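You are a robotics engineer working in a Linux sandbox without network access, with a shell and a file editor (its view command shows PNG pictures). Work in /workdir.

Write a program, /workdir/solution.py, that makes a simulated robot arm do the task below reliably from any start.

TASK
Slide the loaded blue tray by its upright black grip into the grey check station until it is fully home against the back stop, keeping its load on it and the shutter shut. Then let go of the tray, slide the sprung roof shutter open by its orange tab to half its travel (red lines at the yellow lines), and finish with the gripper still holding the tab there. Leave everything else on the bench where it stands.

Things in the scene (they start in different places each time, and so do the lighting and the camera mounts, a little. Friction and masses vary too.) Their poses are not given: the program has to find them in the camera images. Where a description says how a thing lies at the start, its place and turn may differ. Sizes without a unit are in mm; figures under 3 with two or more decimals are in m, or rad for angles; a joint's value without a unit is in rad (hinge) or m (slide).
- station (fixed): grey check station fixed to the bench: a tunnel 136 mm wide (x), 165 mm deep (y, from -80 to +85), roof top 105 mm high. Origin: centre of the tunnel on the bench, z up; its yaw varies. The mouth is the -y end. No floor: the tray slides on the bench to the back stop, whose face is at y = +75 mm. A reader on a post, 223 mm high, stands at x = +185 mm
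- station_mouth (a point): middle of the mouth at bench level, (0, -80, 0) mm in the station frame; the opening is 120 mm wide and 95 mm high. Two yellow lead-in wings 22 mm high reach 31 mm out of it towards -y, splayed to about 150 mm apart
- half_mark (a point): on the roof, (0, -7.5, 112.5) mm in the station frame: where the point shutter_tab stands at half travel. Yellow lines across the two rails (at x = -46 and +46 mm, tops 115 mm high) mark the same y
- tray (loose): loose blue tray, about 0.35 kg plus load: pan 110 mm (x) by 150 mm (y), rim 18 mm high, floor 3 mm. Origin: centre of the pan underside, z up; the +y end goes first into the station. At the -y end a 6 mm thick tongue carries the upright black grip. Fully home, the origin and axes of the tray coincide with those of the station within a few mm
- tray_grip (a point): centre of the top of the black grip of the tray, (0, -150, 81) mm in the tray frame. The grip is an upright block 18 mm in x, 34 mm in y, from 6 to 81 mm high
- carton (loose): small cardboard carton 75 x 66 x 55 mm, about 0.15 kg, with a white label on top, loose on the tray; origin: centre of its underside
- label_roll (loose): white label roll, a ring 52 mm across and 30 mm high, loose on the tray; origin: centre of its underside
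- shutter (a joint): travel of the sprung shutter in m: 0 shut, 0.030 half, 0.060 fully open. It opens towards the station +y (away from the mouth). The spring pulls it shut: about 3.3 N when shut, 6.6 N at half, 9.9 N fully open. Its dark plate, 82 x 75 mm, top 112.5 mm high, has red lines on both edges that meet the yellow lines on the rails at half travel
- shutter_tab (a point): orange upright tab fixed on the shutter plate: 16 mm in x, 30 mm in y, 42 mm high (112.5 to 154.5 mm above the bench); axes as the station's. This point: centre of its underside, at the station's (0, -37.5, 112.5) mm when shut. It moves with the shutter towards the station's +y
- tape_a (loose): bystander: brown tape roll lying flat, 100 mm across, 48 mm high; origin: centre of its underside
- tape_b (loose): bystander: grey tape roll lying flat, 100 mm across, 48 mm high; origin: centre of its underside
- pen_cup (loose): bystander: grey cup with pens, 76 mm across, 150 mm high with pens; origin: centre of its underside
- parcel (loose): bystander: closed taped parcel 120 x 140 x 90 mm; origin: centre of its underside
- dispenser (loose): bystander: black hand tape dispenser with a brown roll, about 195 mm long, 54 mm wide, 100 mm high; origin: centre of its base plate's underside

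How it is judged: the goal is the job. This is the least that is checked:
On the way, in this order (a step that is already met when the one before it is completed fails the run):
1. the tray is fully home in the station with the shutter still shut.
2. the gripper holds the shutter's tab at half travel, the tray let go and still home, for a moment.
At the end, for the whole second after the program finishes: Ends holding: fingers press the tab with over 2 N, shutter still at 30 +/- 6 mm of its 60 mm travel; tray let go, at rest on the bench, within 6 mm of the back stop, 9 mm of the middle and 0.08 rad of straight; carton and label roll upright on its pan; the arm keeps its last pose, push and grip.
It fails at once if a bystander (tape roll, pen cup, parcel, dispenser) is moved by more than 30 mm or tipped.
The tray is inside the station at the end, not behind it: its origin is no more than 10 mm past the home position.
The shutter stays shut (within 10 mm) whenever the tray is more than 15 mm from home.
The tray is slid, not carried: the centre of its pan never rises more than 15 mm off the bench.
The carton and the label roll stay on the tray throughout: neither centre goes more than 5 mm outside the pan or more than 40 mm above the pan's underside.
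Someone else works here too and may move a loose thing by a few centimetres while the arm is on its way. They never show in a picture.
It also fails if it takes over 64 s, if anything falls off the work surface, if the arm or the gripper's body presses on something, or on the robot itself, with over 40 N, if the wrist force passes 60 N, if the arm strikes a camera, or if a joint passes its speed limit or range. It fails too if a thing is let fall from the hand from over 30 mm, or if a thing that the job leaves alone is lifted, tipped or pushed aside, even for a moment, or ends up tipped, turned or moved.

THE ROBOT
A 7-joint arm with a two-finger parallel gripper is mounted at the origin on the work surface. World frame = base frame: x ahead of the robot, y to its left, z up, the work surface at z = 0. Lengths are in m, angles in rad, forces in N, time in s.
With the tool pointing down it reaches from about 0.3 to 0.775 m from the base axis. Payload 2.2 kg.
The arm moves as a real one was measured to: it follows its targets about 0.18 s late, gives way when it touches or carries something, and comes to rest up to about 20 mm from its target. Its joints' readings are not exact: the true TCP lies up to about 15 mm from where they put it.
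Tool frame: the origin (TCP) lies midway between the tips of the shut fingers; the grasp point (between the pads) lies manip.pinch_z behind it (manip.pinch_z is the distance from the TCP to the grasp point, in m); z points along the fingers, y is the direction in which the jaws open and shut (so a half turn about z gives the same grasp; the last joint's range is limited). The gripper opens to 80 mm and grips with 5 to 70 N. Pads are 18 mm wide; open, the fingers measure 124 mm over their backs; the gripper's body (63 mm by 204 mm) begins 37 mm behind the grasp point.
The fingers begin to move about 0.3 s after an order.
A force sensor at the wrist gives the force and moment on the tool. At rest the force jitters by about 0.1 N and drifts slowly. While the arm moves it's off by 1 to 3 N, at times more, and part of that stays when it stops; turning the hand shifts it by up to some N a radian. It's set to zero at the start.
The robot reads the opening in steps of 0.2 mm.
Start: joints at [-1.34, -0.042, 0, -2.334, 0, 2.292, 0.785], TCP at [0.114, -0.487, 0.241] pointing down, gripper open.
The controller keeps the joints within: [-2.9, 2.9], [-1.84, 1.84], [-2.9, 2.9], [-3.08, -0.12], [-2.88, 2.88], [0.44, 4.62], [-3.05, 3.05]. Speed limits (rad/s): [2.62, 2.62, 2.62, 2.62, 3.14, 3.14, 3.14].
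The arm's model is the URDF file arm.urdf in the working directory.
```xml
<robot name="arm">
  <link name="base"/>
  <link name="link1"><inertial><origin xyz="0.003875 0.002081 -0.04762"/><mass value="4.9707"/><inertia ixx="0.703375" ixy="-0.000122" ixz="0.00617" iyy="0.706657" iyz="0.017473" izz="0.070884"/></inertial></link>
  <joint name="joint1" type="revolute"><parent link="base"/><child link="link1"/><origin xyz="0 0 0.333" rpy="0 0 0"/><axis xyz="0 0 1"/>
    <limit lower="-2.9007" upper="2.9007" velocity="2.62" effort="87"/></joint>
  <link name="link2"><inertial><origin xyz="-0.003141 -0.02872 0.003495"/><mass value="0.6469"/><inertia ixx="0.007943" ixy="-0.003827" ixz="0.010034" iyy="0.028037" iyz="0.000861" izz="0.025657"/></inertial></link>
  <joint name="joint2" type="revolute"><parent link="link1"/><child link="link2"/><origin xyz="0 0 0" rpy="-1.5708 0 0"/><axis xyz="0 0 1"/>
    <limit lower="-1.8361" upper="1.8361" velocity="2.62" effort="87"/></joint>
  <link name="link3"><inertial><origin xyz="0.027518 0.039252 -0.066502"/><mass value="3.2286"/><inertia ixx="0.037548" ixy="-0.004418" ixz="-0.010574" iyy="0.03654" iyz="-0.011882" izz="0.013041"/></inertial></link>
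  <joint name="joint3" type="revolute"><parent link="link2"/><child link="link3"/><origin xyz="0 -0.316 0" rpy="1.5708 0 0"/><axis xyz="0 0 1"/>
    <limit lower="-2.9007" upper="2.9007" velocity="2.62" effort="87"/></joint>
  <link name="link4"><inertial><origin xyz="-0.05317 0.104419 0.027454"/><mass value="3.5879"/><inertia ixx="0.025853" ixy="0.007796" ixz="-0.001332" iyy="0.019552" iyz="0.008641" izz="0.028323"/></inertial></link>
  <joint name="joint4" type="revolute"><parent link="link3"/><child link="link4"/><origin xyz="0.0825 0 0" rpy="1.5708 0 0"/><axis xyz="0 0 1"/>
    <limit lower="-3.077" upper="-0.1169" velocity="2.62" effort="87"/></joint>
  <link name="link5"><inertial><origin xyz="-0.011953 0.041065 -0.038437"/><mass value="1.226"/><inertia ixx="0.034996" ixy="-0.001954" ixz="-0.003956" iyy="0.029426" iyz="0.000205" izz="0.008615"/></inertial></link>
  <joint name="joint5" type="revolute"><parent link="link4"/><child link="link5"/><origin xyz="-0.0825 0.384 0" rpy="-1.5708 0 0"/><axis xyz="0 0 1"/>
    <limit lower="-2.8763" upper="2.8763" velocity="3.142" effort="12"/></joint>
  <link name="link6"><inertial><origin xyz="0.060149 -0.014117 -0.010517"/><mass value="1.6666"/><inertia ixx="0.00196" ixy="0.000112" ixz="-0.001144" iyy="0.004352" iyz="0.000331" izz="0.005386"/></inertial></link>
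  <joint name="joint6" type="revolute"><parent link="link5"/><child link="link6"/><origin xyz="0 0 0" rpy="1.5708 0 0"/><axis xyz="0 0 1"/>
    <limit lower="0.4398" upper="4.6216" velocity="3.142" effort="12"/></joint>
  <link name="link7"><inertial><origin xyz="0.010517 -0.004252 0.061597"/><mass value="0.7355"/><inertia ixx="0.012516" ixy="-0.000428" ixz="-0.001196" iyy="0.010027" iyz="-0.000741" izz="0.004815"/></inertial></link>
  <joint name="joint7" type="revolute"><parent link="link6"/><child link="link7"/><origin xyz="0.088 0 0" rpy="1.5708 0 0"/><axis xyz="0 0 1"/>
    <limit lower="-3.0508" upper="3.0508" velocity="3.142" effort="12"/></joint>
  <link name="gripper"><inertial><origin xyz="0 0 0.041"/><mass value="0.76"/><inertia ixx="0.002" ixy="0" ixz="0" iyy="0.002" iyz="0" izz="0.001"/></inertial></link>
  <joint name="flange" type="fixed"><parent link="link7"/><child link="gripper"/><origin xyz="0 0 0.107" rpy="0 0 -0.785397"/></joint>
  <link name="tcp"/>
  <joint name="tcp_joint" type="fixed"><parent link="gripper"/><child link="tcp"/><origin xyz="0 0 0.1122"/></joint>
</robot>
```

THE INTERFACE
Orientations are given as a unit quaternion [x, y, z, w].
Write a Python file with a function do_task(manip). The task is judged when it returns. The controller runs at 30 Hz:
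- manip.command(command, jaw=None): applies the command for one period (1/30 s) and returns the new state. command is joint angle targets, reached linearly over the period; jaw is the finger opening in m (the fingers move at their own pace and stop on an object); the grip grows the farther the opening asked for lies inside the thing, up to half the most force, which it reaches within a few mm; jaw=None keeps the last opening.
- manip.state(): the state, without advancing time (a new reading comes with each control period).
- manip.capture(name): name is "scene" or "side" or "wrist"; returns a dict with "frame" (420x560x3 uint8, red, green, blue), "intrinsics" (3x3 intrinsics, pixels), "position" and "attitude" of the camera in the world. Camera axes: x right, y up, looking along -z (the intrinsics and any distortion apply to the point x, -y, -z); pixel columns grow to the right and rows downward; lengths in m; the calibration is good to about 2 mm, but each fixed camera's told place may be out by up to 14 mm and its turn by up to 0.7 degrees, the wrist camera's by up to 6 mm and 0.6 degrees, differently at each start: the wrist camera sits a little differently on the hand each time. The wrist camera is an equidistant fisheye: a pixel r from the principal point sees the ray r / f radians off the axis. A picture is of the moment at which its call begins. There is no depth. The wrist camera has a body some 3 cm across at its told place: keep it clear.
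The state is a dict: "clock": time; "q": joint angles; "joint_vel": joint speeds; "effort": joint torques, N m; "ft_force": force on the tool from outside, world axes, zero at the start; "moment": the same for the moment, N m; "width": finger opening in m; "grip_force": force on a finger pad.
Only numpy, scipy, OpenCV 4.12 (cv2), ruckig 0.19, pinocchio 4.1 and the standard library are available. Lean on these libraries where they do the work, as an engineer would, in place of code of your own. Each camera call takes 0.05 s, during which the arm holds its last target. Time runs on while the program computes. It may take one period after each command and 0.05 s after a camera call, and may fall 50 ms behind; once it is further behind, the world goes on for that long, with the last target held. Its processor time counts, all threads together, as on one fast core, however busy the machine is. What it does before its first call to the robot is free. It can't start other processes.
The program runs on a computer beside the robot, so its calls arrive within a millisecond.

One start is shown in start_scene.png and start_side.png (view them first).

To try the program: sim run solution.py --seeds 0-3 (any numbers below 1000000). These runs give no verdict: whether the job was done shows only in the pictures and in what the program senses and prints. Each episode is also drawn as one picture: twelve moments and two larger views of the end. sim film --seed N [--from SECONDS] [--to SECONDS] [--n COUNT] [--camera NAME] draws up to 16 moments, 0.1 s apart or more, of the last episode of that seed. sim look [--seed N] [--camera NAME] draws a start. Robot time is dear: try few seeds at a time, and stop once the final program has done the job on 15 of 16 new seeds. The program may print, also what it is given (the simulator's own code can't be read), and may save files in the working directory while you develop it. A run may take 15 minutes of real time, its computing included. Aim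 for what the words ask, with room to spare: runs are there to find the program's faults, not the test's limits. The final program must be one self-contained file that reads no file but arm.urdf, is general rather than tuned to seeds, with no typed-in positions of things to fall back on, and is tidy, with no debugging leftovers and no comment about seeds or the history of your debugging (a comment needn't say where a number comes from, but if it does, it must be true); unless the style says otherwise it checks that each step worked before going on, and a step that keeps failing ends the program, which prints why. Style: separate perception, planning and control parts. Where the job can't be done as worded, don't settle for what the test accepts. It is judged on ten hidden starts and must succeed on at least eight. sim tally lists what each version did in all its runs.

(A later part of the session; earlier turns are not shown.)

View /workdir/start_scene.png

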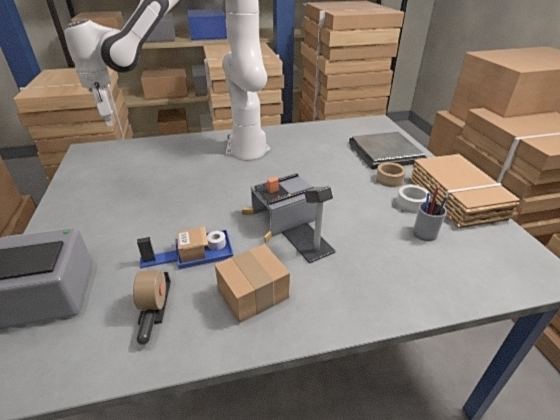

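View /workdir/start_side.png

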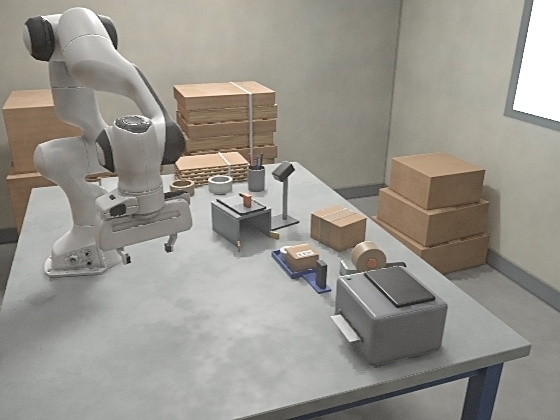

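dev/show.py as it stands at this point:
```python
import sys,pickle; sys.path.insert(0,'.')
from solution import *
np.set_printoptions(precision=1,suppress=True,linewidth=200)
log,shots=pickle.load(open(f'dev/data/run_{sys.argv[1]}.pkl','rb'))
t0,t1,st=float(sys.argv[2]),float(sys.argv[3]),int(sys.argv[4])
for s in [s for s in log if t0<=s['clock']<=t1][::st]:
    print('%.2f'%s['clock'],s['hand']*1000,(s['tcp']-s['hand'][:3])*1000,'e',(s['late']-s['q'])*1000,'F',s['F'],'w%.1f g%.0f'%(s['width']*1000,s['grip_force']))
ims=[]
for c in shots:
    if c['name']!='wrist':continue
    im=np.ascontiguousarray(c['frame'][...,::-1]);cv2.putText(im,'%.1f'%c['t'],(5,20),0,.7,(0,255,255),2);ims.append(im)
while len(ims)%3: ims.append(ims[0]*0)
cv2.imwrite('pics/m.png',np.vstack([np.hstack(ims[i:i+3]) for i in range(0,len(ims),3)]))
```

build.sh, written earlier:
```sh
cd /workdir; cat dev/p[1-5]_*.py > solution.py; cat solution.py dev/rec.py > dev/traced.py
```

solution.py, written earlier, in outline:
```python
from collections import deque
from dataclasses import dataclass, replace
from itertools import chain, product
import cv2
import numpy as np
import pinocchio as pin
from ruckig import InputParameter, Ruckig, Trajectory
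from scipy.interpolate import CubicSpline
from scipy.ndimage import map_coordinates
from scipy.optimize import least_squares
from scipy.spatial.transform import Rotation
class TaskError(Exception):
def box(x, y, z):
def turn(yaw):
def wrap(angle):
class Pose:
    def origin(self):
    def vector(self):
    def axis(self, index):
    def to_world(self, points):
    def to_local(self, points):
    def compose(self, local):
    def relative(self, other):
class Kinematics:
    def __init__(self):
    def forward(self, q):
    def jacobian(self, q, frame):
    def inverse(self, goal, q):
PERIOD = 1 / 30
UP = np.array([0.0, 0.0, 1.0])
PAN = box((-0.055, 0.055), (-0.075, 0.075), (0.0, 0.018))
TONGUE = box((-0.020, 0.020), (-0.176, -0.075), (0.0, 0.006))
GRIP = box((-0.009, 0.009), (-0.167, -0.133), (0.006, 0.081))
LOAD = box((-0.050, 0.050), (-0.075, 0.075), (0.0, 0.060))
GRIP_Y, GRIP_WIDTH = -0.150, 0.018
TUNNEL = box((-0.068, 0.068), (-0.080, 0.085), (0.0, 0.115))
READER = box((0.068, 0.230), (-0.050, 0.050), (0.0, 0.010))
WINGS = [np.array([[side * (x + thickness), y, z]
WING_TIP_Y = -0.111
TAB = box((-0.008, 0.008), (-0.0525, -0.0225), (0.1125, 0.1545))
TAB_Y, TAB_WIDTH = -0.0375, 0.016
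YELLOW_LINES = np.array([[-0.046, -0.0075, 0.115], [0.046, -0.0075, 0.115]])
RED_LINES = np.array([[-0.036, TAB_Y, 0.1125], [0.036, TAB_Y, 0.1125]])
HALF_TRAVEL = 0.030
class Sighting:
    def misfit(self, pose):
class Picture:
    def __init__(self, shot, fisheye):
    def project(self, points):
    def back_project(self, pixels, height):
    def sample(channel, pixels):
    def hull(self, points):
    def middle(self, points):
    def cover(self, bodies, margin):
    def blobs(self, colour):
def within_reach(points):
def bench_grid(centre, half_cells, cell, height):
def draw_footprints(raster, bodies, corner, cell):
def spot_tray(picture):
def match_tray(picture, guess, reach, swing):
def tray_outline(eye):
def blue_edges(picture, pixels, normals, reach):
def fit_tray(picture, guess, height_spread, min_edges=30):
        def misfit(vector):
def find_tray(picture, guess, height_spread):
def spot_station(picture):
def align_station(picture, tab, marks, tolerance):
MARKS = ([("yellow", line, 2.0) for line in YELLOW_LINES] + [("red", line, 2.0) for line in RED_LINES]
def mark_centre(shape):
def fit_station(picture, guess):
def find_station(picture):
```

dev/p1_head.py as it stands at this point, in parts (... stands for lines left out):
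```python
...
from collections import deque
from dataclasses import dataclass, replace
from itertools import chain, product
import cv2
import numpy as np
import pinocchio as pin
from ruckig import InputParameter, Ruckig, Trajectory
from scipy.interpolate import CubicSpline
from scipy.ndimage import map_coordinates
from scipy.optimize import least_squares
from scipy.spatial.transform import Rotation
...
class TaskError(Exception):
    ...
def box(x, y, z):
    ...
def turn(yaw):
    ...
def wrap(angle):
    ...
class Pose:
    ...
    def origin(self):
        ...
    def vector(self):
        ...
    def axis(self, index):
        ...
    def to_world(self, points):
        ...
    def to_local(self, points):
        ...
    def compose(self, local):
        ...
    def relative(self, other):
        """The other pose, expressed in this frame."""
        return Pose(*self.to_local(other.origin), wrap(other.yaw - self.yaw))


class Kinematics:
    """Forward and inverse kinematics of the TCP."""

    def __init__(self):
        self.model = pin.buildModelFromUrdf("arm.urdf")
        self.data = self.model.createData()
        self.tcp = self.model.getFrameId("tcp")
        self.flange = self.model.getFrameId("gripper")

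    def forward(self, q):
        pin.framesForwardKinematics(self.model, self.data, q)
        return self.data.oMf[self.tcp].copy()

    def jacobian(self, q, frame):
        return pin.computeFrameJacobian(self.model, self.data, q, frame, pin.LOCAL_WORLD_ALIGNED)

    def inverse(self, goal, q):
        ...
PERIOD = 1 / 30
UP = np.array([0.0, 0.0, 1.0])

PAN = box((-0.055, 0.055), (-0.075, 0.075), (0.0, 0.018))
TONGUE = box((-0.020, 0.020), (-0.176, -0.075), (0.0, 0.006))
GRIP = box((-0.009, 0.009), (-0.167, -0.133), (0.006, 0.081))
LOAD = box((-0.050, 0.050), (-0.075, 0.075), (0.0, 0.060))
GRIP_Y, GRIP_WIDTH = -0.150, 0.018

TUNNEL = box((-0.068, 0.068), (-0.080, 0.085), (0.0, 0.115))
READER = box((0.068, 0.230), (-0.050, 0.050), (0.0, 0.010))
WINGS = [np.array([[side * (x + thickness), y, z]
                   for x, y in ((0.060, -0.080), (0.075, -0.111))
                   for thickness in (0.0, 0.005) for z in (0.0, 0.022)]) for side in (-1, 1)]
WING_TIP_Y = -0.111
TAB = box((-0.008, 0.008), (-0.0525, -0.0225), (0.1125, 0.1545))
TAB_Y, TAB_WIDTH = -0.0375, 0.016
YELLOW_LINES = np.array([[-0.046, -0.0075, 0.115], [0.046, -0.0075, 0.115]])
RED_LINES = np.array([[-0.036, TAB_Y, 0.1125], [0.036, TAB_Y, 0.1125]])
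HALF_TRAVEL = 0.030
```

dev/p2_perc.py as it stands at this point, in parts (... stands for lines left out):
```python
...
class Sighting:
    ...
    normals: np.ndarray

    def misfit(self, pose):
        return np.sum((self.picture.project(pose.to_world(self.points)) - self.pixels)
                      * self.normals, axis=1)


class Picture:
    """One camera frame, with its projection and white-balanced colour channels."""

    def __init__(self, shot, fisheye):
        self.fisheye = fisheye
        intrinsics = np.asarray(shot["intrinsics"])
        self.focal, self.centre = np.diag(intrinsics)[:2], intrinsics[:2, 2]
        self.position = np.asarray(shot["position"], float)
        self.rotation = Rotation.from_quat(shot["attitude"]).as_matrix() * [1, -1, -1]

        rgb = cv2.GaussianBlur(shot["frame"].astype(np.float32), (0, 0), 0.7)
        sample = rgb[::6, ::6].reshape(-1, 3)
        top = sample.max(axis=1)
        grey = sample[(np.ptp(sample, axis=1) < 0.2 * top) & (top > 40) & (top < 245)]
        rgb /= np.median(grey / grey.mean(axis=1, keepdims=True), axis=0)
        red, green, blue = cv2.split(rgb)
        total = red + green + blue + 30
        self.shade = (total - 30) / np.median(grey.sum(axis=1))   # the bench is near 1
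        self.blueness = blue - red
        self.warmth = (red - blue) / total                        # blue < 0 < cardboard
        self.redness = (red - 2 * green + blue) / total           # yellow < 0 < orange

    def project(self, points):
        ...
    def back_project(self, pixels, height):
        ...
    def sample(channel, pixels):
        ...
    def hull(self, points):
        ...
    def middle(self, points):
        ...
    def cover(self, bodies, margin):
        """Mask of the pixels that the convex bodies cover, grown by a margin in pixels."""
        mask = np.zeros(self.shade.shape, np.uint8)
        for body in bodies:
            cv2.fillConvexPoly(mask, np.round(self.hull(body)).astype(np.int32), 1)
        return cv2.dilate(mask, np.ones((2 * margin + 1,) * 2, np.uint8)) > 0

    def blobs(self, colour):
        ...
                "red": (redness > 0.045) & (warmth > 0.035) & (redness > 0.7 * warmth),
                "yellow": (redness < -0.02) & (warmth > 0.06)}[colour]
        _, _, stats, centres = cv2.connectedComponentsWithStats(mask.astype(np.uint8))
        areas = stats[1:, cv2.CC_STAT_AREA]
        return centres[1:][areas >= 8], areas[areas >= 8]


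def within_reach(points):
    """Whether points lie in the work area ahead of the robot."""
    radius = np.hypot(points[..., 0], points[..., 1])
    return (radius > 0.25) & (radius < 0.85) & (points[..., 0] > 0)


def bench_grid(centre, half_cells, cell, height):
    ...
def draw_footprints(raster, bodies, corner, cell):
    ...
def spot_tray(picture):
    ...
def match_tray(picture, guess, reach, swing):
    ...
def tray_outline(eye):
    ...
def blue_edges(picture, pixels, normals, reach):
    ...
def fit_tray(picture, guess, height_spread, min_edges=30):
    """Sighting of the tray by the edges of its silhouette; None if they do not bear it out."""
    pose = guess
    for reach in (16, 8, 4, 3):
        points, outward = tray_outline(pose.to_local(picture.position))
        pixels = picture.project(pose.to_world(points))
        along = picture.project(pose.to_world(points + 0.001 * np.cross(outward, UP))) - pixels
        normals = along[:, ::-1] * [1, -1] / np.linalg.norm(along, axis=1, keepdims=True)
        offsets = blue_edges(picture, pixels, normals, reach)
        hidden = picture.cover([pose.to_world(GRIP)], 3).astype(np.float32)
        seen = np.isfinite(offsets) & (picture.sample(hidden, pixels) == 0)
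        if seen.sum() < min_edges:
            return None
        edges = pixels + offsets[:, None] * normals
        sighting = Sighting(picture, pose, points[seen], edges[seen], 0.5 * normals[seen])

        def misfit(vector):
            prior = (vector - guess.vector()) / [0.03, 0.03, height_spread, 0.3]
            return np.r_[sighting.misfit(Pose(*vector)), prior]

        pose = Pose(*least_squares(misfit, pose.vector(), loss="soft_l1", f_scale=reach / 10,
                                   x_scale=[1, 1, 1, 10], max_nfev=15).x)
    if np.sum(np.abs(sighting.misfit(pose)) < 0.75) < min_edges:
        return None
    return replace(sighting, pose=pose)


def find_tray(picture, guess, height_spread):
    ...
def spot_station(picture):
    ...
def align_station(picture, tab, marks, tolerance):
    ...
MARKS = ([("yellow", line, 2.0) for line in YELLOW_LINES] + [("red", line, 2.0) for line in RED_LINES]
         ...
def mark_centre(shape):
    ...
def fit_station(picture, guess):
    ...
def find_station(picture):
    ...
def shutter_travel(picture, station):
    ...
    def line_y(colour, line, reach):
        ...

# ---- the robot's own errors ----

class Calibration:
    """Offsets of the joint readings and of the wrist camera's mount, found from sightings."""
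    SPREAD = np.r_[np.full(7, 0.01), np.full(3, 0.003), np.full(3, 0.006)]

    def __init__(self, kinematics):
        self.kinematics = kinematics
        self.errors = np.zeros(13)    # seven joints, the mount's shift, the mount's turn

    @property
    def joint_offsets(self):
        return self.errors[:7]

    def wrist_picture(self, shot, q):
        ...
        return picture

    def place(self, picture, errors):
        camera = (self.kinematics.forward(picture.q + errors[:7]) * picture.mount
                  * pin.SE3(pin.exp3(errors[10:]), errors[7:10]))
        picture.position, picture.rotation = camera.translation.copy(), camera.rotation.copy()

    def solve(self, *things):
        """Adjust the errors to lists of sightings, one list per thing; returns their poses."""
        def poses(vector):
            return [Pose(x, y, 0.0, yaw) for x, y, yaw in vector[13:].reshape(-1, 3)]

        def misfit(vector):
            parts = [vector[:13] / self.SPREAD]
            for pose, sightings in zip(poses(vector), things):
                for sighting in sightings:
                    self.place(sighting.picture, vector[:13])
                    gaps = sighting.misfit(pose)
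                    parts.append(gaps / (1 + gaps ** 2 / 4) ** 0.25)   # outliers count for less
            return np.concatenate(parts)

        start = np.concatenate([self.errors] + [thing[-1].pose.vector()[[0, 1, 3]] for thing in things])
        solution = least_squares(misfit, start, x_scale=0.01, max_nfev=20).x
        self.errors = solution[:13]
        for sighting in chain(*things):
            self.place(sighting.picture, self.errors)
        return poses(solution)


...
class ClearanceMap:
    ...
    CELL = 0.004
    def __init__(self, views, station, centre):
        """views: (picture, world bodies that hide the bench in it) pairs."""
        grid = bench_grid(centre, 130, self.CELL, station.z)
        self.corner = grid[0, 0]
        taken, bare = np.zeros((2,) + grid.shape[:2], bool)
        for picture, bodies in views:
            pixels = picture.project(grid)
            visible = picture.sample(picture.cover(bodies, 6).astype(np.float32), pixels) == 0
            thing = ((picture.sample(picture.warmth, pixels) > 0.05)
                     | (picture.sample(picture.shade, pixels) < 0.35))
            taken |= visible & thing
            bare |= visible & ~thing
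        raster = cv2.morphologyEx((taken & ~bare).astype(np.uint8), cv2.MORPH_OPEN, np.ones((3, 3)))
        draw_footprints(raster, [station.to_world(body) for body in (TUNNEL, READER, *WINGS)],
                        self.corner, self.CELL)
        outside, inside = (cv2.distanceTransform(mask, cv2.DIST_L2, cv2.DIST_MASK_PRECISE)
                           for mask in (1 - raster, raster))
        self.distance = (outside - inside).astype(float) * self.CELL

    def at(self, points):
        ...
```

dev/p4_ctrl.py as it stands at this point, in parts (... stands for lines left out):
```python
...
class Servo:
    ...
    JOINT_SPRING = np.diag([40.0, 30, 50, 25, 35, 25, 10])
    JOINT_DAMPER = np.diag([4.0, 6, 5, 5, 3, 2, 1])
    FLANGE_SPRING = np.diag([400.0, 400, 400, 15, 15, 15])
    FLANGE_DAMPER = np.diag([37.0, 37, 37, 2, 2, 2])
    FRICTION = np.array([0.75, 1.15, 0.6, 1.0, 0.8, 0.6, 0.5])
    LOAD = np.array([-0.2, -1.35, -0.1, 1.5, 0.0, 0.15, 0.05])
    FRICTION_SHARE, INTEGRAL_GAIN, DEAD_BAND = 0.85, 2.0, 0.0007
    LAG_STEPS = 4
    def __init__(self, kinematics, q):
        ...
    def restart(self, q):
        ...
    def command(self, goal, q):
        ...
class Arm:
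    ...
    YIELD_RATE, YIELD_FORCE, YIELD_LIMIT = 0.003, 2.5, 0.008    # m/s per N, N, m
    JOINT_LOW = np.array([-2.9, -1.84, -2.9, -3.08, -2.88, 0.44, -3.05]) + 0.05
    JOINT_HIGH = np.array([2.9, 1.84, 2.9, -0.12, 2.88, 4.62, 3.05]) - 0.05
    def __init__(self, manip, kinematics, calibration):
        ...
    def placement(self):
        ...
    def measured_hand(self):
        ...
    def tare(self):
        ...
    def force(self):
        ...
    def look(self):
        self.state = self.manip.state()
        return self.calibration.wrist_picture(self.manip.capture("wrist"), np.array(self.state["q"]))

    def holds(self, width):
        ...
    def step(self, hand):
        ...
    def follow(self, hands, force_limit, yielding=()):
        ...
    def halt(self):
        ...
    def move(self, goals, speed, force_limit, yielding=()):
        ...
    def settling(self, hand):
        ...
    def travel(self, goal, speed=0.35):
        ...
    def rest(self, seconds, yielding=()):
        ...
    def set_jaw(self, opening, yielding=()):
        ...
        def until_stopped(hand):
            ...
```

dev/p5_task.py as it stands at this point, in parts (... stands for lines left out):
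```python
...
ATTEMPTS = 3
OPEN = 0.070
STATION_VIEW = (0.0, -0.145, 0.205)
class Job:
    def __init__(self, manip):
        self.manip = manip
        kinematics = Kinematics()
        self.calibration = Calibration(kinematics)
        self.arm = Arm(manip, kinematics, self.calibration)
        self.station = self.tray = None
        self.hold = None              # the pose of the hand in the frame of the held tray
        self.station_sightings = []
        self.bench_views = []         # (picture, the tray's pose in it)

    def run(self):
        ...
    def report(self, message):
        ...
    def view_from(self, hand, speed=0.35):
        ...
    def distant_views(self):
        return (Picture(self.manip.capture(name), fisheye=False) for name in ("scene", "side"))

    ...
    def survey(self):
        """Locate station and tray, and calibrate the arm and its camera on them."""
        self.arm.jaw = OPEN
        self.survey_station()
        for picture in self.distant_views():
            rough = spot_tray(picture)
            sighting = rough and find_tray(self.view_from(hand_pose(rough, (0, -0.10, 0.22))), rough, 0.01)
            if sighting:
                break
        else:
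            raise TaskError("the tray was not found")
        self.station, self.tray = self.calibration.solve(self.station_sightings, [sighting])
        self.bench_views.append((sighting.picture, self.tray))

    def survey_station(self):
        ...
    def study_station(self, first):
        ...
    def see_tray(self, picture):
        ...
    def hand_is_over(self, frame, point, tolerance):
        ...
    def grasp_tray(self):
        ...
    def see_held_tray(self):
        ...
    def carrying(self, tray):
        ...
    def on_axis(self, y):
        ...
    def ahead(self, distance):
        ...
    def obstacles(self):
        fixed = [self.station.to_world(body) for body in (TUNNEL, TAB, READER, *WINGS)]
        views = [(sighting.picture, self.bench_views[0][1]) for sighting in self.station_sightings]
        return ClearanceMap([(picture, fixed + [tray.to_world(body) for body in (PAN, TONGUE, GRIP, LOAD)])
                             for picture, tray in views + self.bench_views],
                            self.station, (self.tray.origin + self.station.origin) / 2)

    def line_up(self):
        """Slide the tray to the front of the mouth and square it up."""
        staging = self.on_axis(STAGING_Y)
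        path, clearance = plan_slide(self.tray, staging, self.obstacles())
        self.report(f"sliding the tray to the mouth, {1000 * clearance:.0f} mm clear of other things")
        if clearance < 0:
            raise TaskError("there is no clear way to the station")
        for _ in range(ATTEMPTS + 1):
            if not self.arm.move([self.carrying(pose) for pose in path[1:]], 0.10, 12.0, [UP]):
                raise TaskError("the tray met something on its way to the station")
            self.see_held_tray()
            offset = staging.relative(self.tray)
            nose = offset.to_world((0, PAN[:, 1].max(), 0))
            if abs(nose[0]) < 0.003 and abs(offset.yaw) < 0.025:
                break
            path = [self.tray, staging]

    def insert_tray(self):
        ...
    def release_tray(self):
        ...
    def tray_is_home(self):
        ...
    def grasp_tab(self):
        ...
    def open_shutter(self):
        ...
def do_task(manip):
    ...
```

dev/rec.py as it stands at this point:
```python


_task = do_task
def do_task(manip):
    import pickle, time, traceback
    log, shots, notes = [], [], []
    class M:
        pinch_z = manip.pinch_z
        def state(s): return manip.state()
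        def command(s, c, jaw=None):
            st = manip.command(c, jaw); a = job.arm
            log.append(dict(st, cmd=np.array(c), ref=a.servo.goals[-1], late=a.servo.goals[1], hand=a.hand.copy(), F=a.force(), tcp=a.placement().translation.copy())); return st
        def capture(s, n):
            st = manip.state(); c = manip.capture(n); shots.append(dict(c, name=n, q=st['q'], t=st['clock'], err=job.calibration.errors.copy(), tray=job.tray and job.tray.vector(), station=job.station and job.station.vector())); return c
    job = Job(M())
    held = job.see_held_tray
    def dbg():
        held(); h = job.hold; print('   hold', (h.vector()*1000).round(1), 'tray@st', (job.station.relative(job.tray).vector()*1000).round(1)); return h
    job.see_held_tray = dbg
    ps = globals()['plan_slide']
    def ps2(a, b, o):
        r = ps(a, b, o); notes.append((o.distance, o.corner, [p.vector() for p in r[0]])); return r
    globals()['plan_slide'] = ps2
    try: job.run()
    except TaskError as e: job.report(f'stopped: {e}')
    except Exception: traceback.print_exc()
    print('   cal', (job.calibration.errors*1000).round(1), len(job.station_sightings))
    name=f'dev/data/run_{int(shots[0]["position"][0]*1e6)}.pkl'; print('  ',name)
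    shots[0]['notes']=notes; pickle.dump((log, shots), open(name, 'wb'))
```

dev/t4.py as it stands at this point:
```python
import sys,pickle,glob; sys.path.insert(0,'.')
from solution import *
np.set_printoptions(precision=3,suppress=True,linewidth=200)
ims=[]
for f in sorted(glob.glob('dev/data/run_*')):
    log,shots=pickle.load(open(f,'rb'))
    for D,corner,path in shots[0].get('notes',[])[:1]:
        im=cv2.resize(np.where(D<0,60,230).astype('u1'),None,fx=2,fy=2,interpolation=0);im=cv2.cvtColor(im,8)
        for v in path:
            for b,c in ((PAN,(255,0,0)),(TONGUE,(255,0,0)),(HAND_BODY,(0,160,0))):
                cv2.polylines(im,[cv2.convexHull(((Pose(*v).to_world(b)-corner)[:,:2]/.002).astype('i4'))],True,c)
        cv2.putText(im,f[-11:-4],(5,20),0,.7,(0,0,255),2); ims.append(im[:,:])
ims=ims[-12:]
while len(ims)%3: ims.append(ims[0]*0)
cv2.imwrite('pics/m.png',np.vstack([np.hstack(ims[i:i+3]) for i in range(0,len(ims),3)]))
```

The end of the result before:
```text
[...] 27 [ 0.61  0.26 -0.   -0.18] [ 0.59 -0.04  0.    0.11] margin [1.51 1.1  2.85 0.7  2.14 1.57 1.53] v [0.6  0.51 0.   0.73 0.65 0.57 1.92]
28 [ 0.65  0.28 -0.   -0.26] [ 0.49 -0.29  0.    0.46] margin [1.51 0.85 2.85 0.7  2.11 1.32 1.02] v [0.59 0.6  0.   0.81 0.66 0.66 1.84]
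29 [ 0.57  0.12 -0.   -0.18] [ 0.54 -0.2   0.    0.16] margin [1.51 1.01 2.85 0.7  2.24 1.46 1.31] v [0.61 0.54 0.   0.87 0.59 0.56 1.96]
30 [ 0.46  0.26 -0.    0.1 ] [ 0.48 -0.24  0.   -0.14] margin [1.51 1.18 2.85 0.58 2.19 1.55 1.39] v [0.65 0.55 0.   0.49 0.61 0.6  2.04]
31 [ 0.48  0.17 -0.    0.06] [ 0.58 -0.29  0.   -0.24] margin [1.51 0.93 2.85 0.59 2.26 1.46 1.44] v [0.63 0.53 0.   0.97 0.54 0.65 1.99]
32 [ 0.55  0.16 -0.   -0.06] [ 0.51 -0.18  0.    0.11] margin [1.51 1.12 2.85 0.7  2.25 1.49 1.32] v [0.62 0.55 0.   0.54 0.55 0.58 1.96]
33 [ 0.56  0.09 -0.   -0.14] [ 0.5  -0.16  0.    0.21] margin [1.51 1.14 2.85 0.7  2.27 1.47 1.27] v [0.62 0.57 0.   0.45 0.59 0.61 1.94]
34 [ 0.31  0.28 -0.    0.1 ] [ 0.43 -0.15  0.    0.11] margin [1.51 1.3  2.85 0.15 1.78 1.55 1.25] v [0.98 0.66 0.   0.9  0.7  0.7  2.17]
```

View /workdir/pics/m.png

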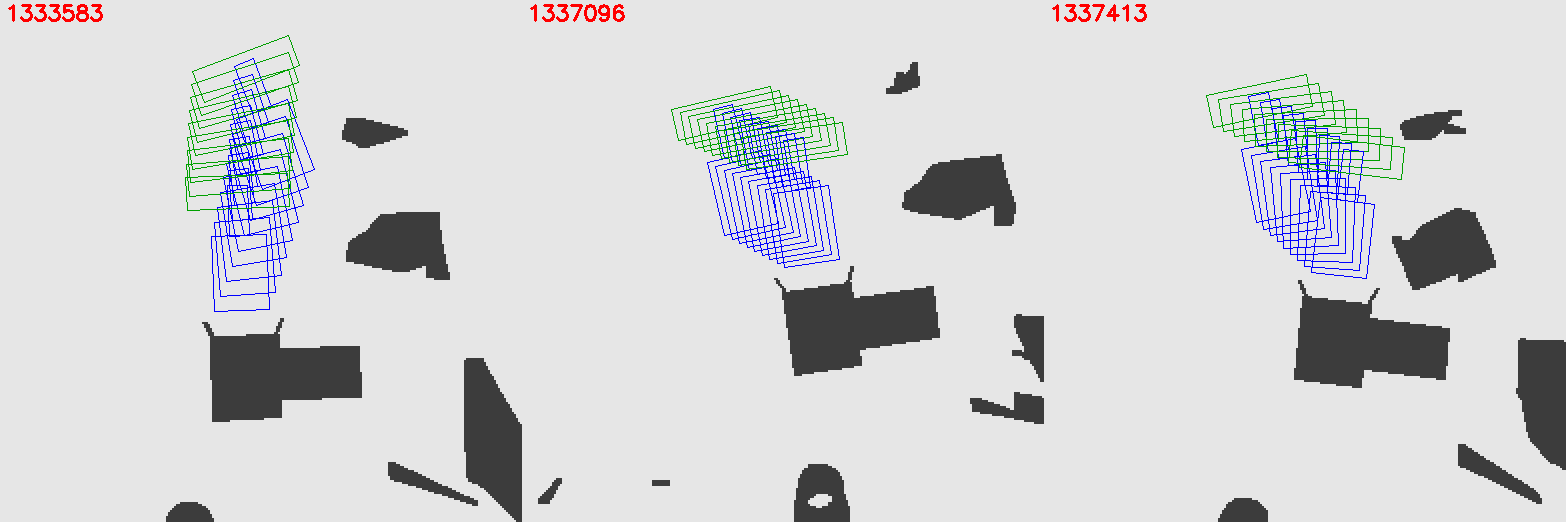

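```bash
cd /workdir; python3 - <<'E'
h=open('dev/p1_head.py').read()
h=h.replace('''HALF_TRAVEL = 0.030
''','''HALF_TRAVEL = 0.030

# The open fingers and the face of the gripper's body, in the tool frame, generously.
HAND_PARTS = [box((-0.016, 0.016), (-0.072, -0.027), (-0.050, 0.006)),
              box((-0.016, 0.016), (0.027, 0.072), (-0.050, 0.006)),
              box((-0.034, 0.034), (-0.105, 0.105), (-0.060, -0.040))]
''').replace('''GRIP_Y, GRIP_WIDTH''','''TRAY_SURROUNDS = box((-0.100, 0.100), (-0.220, 0.120), (0.0, 0.081))   # allows for a shift
GRIP_Y, GRIP_WIDTH''',1)
open('dev/p1_head.py','w').write(h)
p=open('dev/p2_perc.py').read()
a=p.index("class Picture:"); 
p=p.replace('''def within_reach(''','''class WristPicture(Picture):
    """A fisheye frame whose pose follows from the joint readings and the robot's errors."""

    def __init__(self, shot, q, kinematics, errors):
        super().__init__(shot, fisheye=True)
        self.q, self.kinematics = q, kinematics
        self.mount = kinematics.forward(q).actInv(pin.SE3(self.rotation, self.position))
        self.place(errors)

    def place(self, errors):
        """errors: the offsets of the seven joints, then the shift and turn of the mount."""
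        self.tool = self.kinematics.forward(self.q + errors[:7])
        camera = self.tool * self.mount * pin.SE3(pin.exp3(errors[10:]), errors[7:10])
        self.position, self.rotation = camera.translation.copy(), camera.rotation.copy()

    def hand_parts(self):
        return [part @ self.tool.rotation.T + self.tool.translation for part in HAND_PARTS]


def within_reach(''',1).replace("def __init__(self, shot, fisheye):","def __init__(self, shot, fisheye=False):")
a=p.index("    def __init__(self, kinematics):\n        self.kinematics = kinematics\n        self.errors"); b=p.index("    def solve(")
p=p[:a]+'''    def __init__(self):
        self.errors = np.zeros(13)    # seven joints, the mount's shift, the mount's turn

    @property
    def joint_offsets(self):
        return self.errors[:7]

'''+p[b:]
p=p.replace("self.place(sighting.picture, vector[:13])","sighting.picture.place(vector[:13])").replace("self.place(sighting.picture, self.errors)","sighting.picture.place(self.errors)")
p=p.replace('''            visible = picture.sample(picture.cover(bodies, 6).astype(np.float32), pixels) == 0
''','''            hidden = picture.cover(bodies + picture.hand_parts(), 6)
            visible = picture.sample(hidden, pixels) == 0
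''').replace("picture.cover([pose.to_world(GRIP)], 3).astype(np.float32)","picture.cover([pose.to_world(GRIP)], 3)").replace("np.uint8)) > 0\n","np.uint8)).astype(np.float32)\n").replace("views: (picture, world","views: (wrist picture, world")
open('dev/p2_perc.py','w').write(p)
c=open('dev/p4_ctrl.py').read()
c=c.replace('''        self.state = self.manip.state()
        return self.calibration.wrist_picture(self.manip.capture("wrist"), np.array(self.state["q"]))''','''        self.state = self.manip.state()
        return WristPicture(self.manip.capture("wrist"), np.array(self.state["q"]),
                            self.kinematics, self.calibration.errors)''')
open('dev/p4_ctrl.py','w').write(c)
t=open('dev/p5_task.py').read()
t=t.replace('''        kinematics = Kinematics()
        self.calibration = Calibration(kinematics)
        self.arm = Arm(manip, kinematics, self.calibration)''','''        self.calibration = Calibration()
        self.arm = Arm(manip, Kinematics(), self.calibration)''').replace(", fisheye=False)",")")
a=t.index("        views = [(sighting.picture"); b=t.index("    def line_up")
t=t[:a]+'''        surrounds = self.tray_views[0][1].to_world(TRAY_SURROUNDS)
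        views = [(sighting.picture, fixed + [surrounds]) for sighting in self.station_sightings]
        views += [(picture, fixed + [tray.to_world(body) for body in (PAN, TONGUE, GRIP, LOAD)])
                  for picture, tray in self.tray_views]
        return ClearanceMap(views, self.station, (self.tray.origin + self.station.origin) / 2)

'''+t[b:]
t=t.replace("bench_views = [] ","tray_views = []  ").replace("bench_views","tray_views")
open('dev/p5_task.py','w').write(t)
r=open('dev/rec.py').read().replace("    import pickle","    np.set_printoptions(suppress=True,linewidth=150)\n    import pickle")
open('dev/rec.py','w').write(r)
E
sh dev/build.sh; sim run dev/traced.py --seeds 22,34,27,18; python3 dev/t4.py
```

View /workdir/pics/m.png

```text
seed 22: ran (37.35 s, 0.13 s of it while the program computed)
  peaks (forces smoothed over 0.04 s; joint_speed as a share of its limit): {'wrist_N': 9.45, 'joint_speed': 0.65}
  printed:
       hold [  -0.2 -150.2   61.9   -4. ] tray@st [ 118.4 -308.5   -2.2  253.4]
     14.6 s: sliding the tray to the mouth, 26 mm clear of other things
       hold [  -0.3 -159.9   61.8   -2.7] tray@st [  -0.3 -193.9   -1.6   -1.9]
     25.2 s: the tray met the back stop +10.2 mm from where expected
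     28.1 s: the tray lies +1.3 mm across, +2.1 mm along and -0.003 rad from home
     36.0 s: holding the shutter at 30.7 mm
       cal [ -0.   11.6  -4.1  -1.7  20.4 -12.    0.7  -0.3  -1.6  -2.4   2.9   1.9   1.1] 3
       dev/data/run_1335047.pkl
seed 34: ran (34.57 s, 0.1 s of it while the program computed)
  peaks (forces smoothed over 0.04 s; joint_speed as a share of its limit): {'wrist_N': 9.46, 'joint_speed': 0.69}
  printed:
       hold [   1.2 -148.7   60.6   -0.2] tray@st [  44.6 -437.1   -1.3  -17.9]
     13.5 s: sliding the tray to the mouth, 26 mm clear of other things
       hold [   0.9 -149.    60.2   -0.3] tray@st [  -0.2 -203.3   -0.6    0.2]
     23.8 s: the tray met the back stop -1.2 mm from where expected
     26.9 s: the tray lies +1.0 mm across, -0.9 mm along and +0.001 rad from home
     33.2 s: holding the shutter at 28.8 mm
       cal [ -0.    8.4 -10.3  -3.4  14.6 -13.1   1.3   1.6  -2.7  -0.4   3.4   1.    0.5] 3
       dev/data/run_1326330.pkl
seed 27: ran (36.76 s, 0.14 s of it while the program computed)
  peaks (forces smoothed over 0.04 s; joint_speed as a share of its limit): {'wrist_N': 9.61, 'joint_speed': 0.61}
  printed:
       hold [  -0.1 -148.2   61.9   -2.7] tray@st [  40.1 -305.9   -1.3  184.3]
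     15.6 s: sliding the tray to the mouth, 25 mm clear of other things
       hold [  -0.1 -148.5   61.9   -1.2] tray@st [  -0.6 -204.    -1.5   -1.7]
     25.0 s: the tray met the back stop +0.1 mm from where expected
     27.7 s: the tray lies +0.7 mm across, -0.3 mm along and -0.002 rad from home
     35.4 s: holding the shutter at 30.3 mm
       cal [ -0.    5.7  -1.2  -2.4  20.7 -11.3  -0.7  -2.7  -0.7   0.1  -0.   -4.5  -1. ] 3
       dev/data/run_1348379.pkl
seed 18: ran (35.72 s, 0.15 s of it while the program computed)
  peaks (forces smoothed over 0.04 s; joint_speed as a share of its limit): {'wrist_N': 9.12, 'joint_speed': 0.68}
  printed:
       hold [   0.1 -149.7   61.6   -3.4] tray@st [ 105.1 -244.2   -2.4  500.2]
     14.4 s: sliding the tray to the mouth, 22 mm clear of other things
       hold [  -0.2 -149.9   61.3   -0.7] tray@st [   0.7 -204.1   -1.    -4.2]
     24.7 s: the tray met the back stop -1.6 mm from where expected
     27.7 s: the tray lies +0.7 mm across, -0.9 mm along and -0.000 rad from home
     34.4 s: holding the shutter at 28.8 mm
       cal [-0.  12.6 -9.8 -5.3 18.3 -9.6 -5.4 -0.2 -3.2  1.2  3.9  0.7 -1.7] 3
       dev/data/run_1340046.pkl
seed 18 drawn, picture: /workdir/pics/film_11_18.png
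seed 22 drawn, picture: /workdir/pics/film_11_22.png
seed 27 drawn, picture: /workdir/pics/film_11_27.png
seed 34 drawn, picture: /workdir/pics/film_11_34.png
4 run
```

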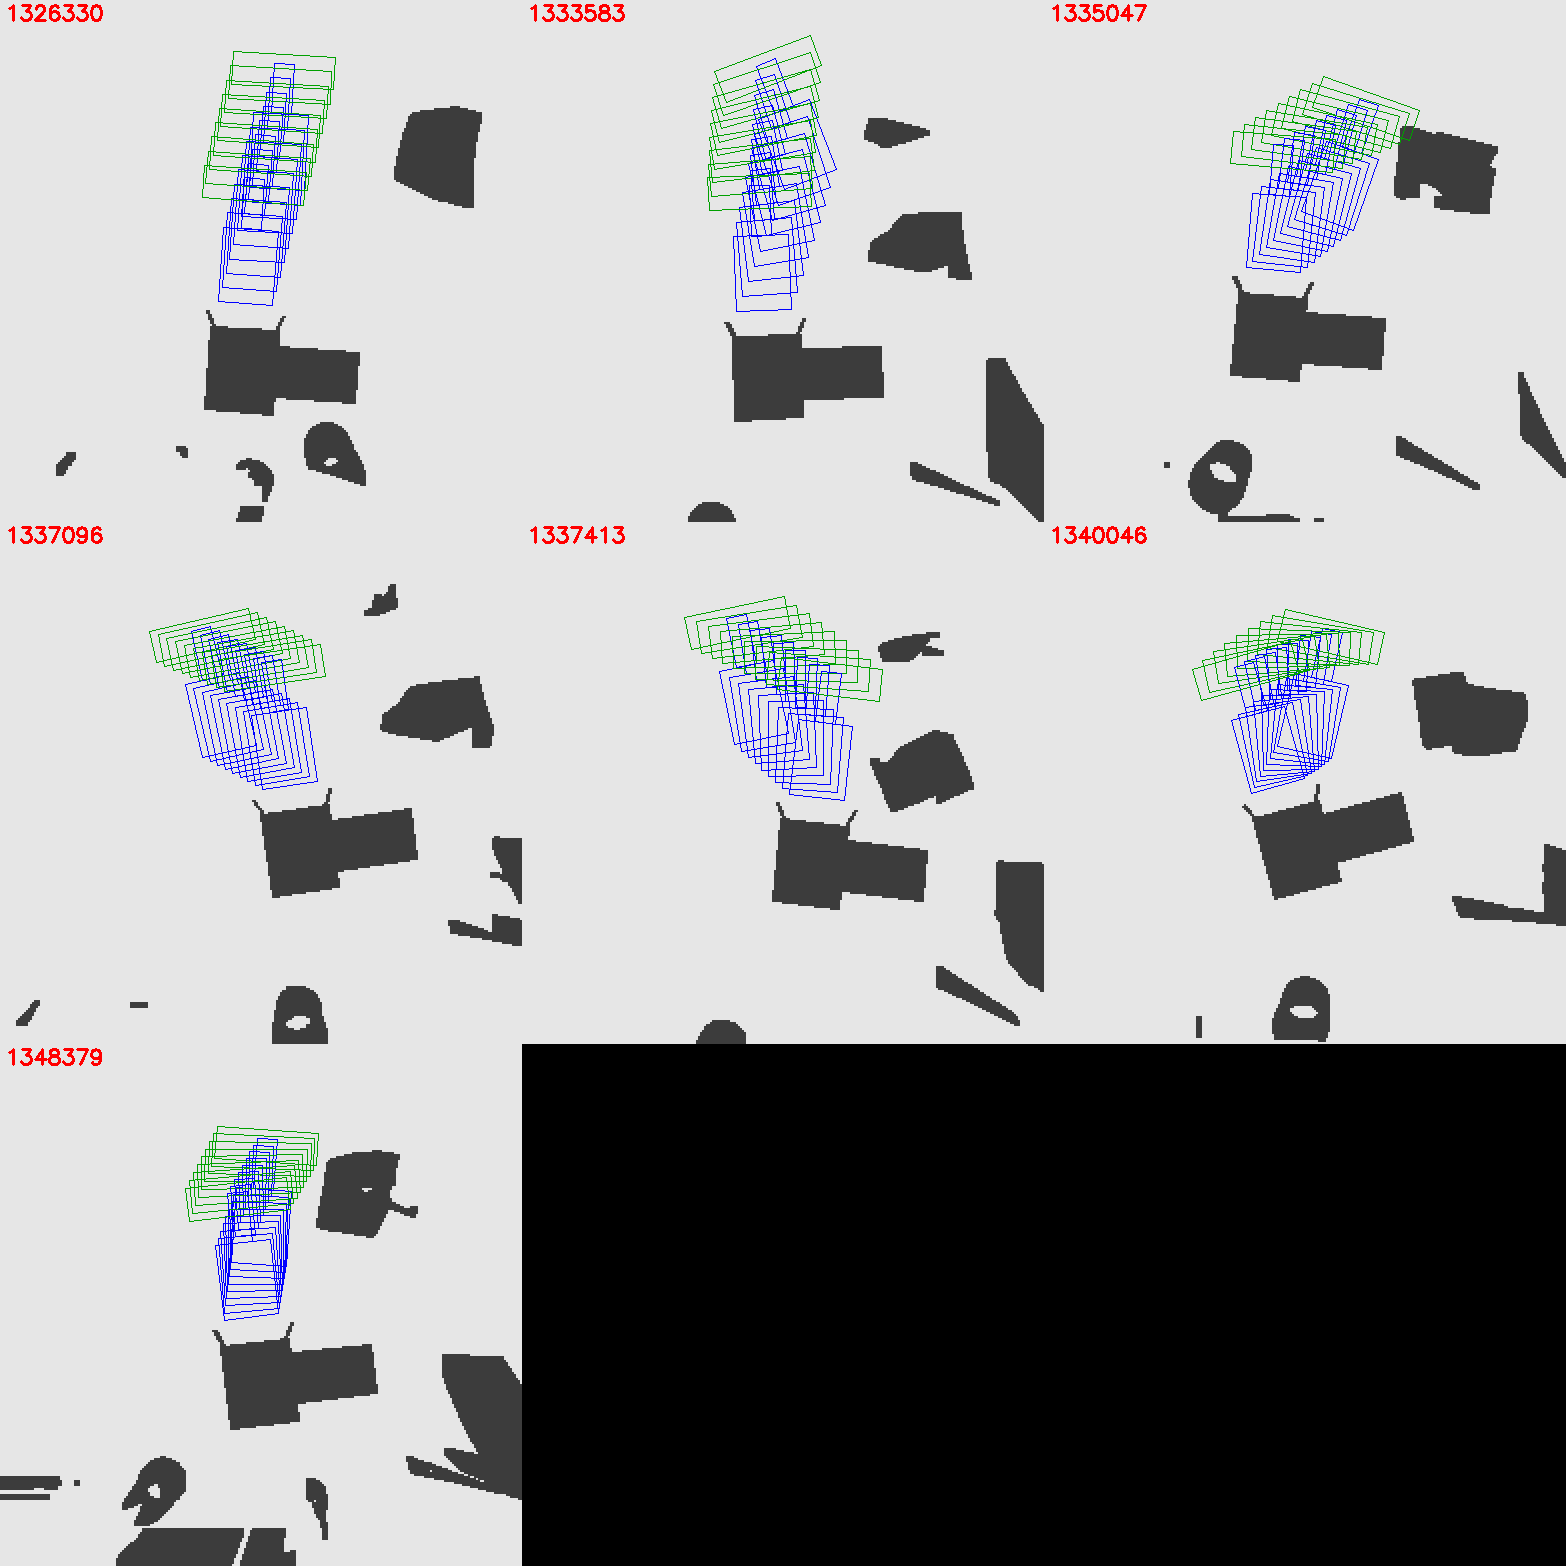

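```bash
cd /workdir; python3 dev/show.py 1335047 12.4 16.5 5 | cut -c1-90,130-200; cat > dev/t6.py <<'E'
import sys,pickle,glob; sys.path.insert(0,'.')
from solution import *
np.set_printoptions(precision=1,suppress=True,linewidth=200)
k=Kinematics();ims=[]
for f in sorted(glob.glob('dev/data/run_*')):
    log,shots=pickle.load(open(f,'rb'));row=[]
    for i,c in enumerate(shots):
        if c['name']!='wrist' or c['tray'] is None or i==len(shots)-1: continue
        p=WristPicture(c,c['q'],k,c['err']);h=Pose(*hand_from_placement(p.tool)[:4])
        g=replace(h.compose(Pose(0,.15,0,0)),z=0)
        s=fit_tray(p,g,.002) if h.z<.07 else (find_tray(p,g,.002) if h.z<.15 else fit_tray(p,fit_station(p,Pose(*c['station'])).pose,.002))
        if s is None: row.append(None); continue
        ends=(np.abs(s.points[:,1]+.075)<1e-6)|(np.abs(s.points[:,1]+.176)<1e-6)|(np.abs(s.points[:,1]-.075)<1e-6)
        row.append((round(float(s.pose.relative(h).y*1000),1),len(ends),int(ends.sum())))
        if f[-11:-4] in sys.argv[1:] and h.z>0:
            im=cv2.resize(c['frame'][...,::-1],None,fx=2,fy=2,interpolation=cv2.INTER_CUBIC)
            for u in p.project(s.pose.to_world(tray_outline(s.pose.to_local(p.position))[0])): cv2.circle(im,tuple(np.round(u*2+.5).astype(int).tolist()),1,(0,255,0),-1)
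            for u in s.pixels: cv2.circle(im,tuple(np.round(u*2+.5).astype(int).tolist()),2,(0,0,255),-1)
            ims.append(im[:700,260:860])
    print(f[-11:-4],row)
while len(ims)%3: ims.append(ims[0]*0)
if ims: cv2.imwrite('pics/m.png',np.vstack([np.hstack(ims[i:i+3]) for i in range(0,len(ims),3)]))
E
python3 dev/t6.py 1335047
```

View /workdir/pics/m.png

```text
12.42 [ 648.1 -251.   106.   329.5  260. ] [ 0.4 -0.8  6.9] e [ 0.7 -1.5  0.1 -4.2 -0.1  3
12.58 [ 648.  -250.7   93.7  330.   260. ] [ 0.4 -1.  10.9] e [ 1.4 -1.3 -0.6 -4.5  1.4  4
12.75 [ 647.8 -250.3   79.9  330.6  260. ] [ 0.1 -1.3 11.4] e [ 2.2 -1.6 -1.5 -3.7  3.6  3
12.92 [ 647.6 -250.1   68.2  331.2  260. ] [-0.1 -1.3  8.8] e [ 2.3 -1.7 -2.  -2.2  5.3  1
13.08 [ 647.5 -249.9   61.6  331.5  260. ] [-0.4 -0.8  4.2] e [ 1.9 -0.9 -2.1 -0.   4.6 -0
13.25 [ 647.5 -249.9   59.8  331.5  260. ] [-0.4 -0.2  0.6] e [ 1.6  0.1 -2.1  1.3  3.4 -1
13.42 [ 647.5 -249.9   59.7  331.5  260. ] [-0.4  0.  -0.3] e [ 1.6  0.5 -2.1  1.5  2.4 -0
13.63 [ 647.5 -249.9   59.7  331.5  260. ] [-0.3  0.1 -0.2] e [ 1.6  0.5 -2.1  1.5  1.7 -0
13.80 [ 647.5 -249.9   59.7  331.5  260. ] [-0.3  0.1 -0.2] e [ 1.6  0.5 -2.1  1.5  1.4 -1
13.97 [ 647.5 -249.9   59.7  331.5  260. ] [-0.2  0.1 -0.2] e [ 1.6  0.5 -2.1  1.5  1.2 -1
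14.13 [ 647.5 -249.9   59.7  331.5  260. ] [-0.1  0.1 -0.1] e [ 1.6  0.5 -2.1  1.3  1.1 -1
14.30 [ 647.5 -249.9   59.7  331.5  260. ] [-0.   0.1 -0. ] e [ 1.6  0.5 -2.1  1.1  1.1 -1
14.47 [ 647.5 -249.9   59.7  331.5  260. ] [0.  0.1 0. ] e [ 1.5  0.4 -2.1  0.9  1.  -1.1 
14.68 [ 647.5 -249.8   59.7  331.5  260. ] [0.1 0.1 0. ] e [ 1.5  0.4 -2.1  0.9  1.  -1.1 
14.85 [ 646.1 -249.1   59.7  329.2  260. ] [ 1.5 -0.6  0. ] e [ 1.6 -0.6 -2.1 -1.   1.2 -0
15.02 [ 640.7 -246.5   59.7  320.3  260. ] [ 6.2 -3.1  0. ] e [ 1.9 -5.4 -2.1 -9.8  2.2  2
15.18 [ 630.7 -241.5   59.7  304.1  260. ] [10.8 -5.8  0.1] e [  2.7  -8.1  -2.1 -14.8   28 g35
15.35 [ 617.3 -234.7   59.7  283.   260. ] [13.3 -7.4  0.1] e [  3.1  -7.8  -2.1 -14.3   18 g35
15.52 [ 603.3 -227.6   59.7  261.1  260. ] [13.1 -7.1  0.1] e [ 2.8 -5.  -2.1 -9.2  1.3  3
15.68 [ 589.3 -220.3   59.7  239.4  260. ] [12.  -6.3  0.1] e [ 2.2 -1.7 -2.1 -3.3  0.7  1
15.85 [ 575.4 -213.    59.7  217.7  260. ] [11.2 -5.8  0.1] e [ 2.   0.5 -2.1  0.7  0.1 -0
16.02 [ 561.4 -205.6   59.7  196.2  260. ] [10.7 -5.7  0.1] e [ 2.2  1.6 -2.1  2.6 -0.3 -1
16.18 [ 547.5 -198.2   59.7  174.8  260. ] [10.4 -5.8  0.2] e [ 2.4  2.  -2.1  3.2 -0.6 -1
16.35 [ 533.7 -190.6   59.7  153.5  260. ] [10.4 -5.9  0.2] e [ 2.5  2.1 -2.1  3.2 -0.9 -1
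1326330 [(-151.6, 145, 20), (-148.8, 106, 11), (-148.6, 102, 10), (-149.0, 100, 9), (-144.9, 84, 20)]
1326947 [(-151.3, 142, 16), (-151.3, 106, 10), (-148.9, 108, 7), (-148.8, 104, 8), (-143.5, 78, 15)]
1333583 [(-152.4, 116, 14), (-148.5, 103, 19), (-148.5, 99, 19), (-148.7, 100, 19), (-145.8, 84, 19), None]
1335047 [(-152.4, 101, 10), (-150.1, 79, 1), (-158.6, 77, 0), (-159.9, 65, 1), (-147.4, 63, 1), None]
1337096 [(-151.4, 91, 6), (-149.0, 86, 9), (-148.8, 83, 11), (-148.9, 89, 17), (-146.2, 84, 20), None]
1337413 [(-153.2, 145, 20), (-148.2, 119, 12), (-148.4, 112, 8), (-148.3, 110, 9), (-145.1, 77, 13), None]
1340046 [(-151.9, 146, 20), (-149.8, 125, 20), (-149.7, 123, 19), (-149.9, 123, 19), (-144.9, 85, 20)]
1348379 [(-151.0, 150, 17), (-148.0, 103, 18), (-148.2, 98, 15), (-148.5, 98, 17), (-145.9, 80, 17), None]
```

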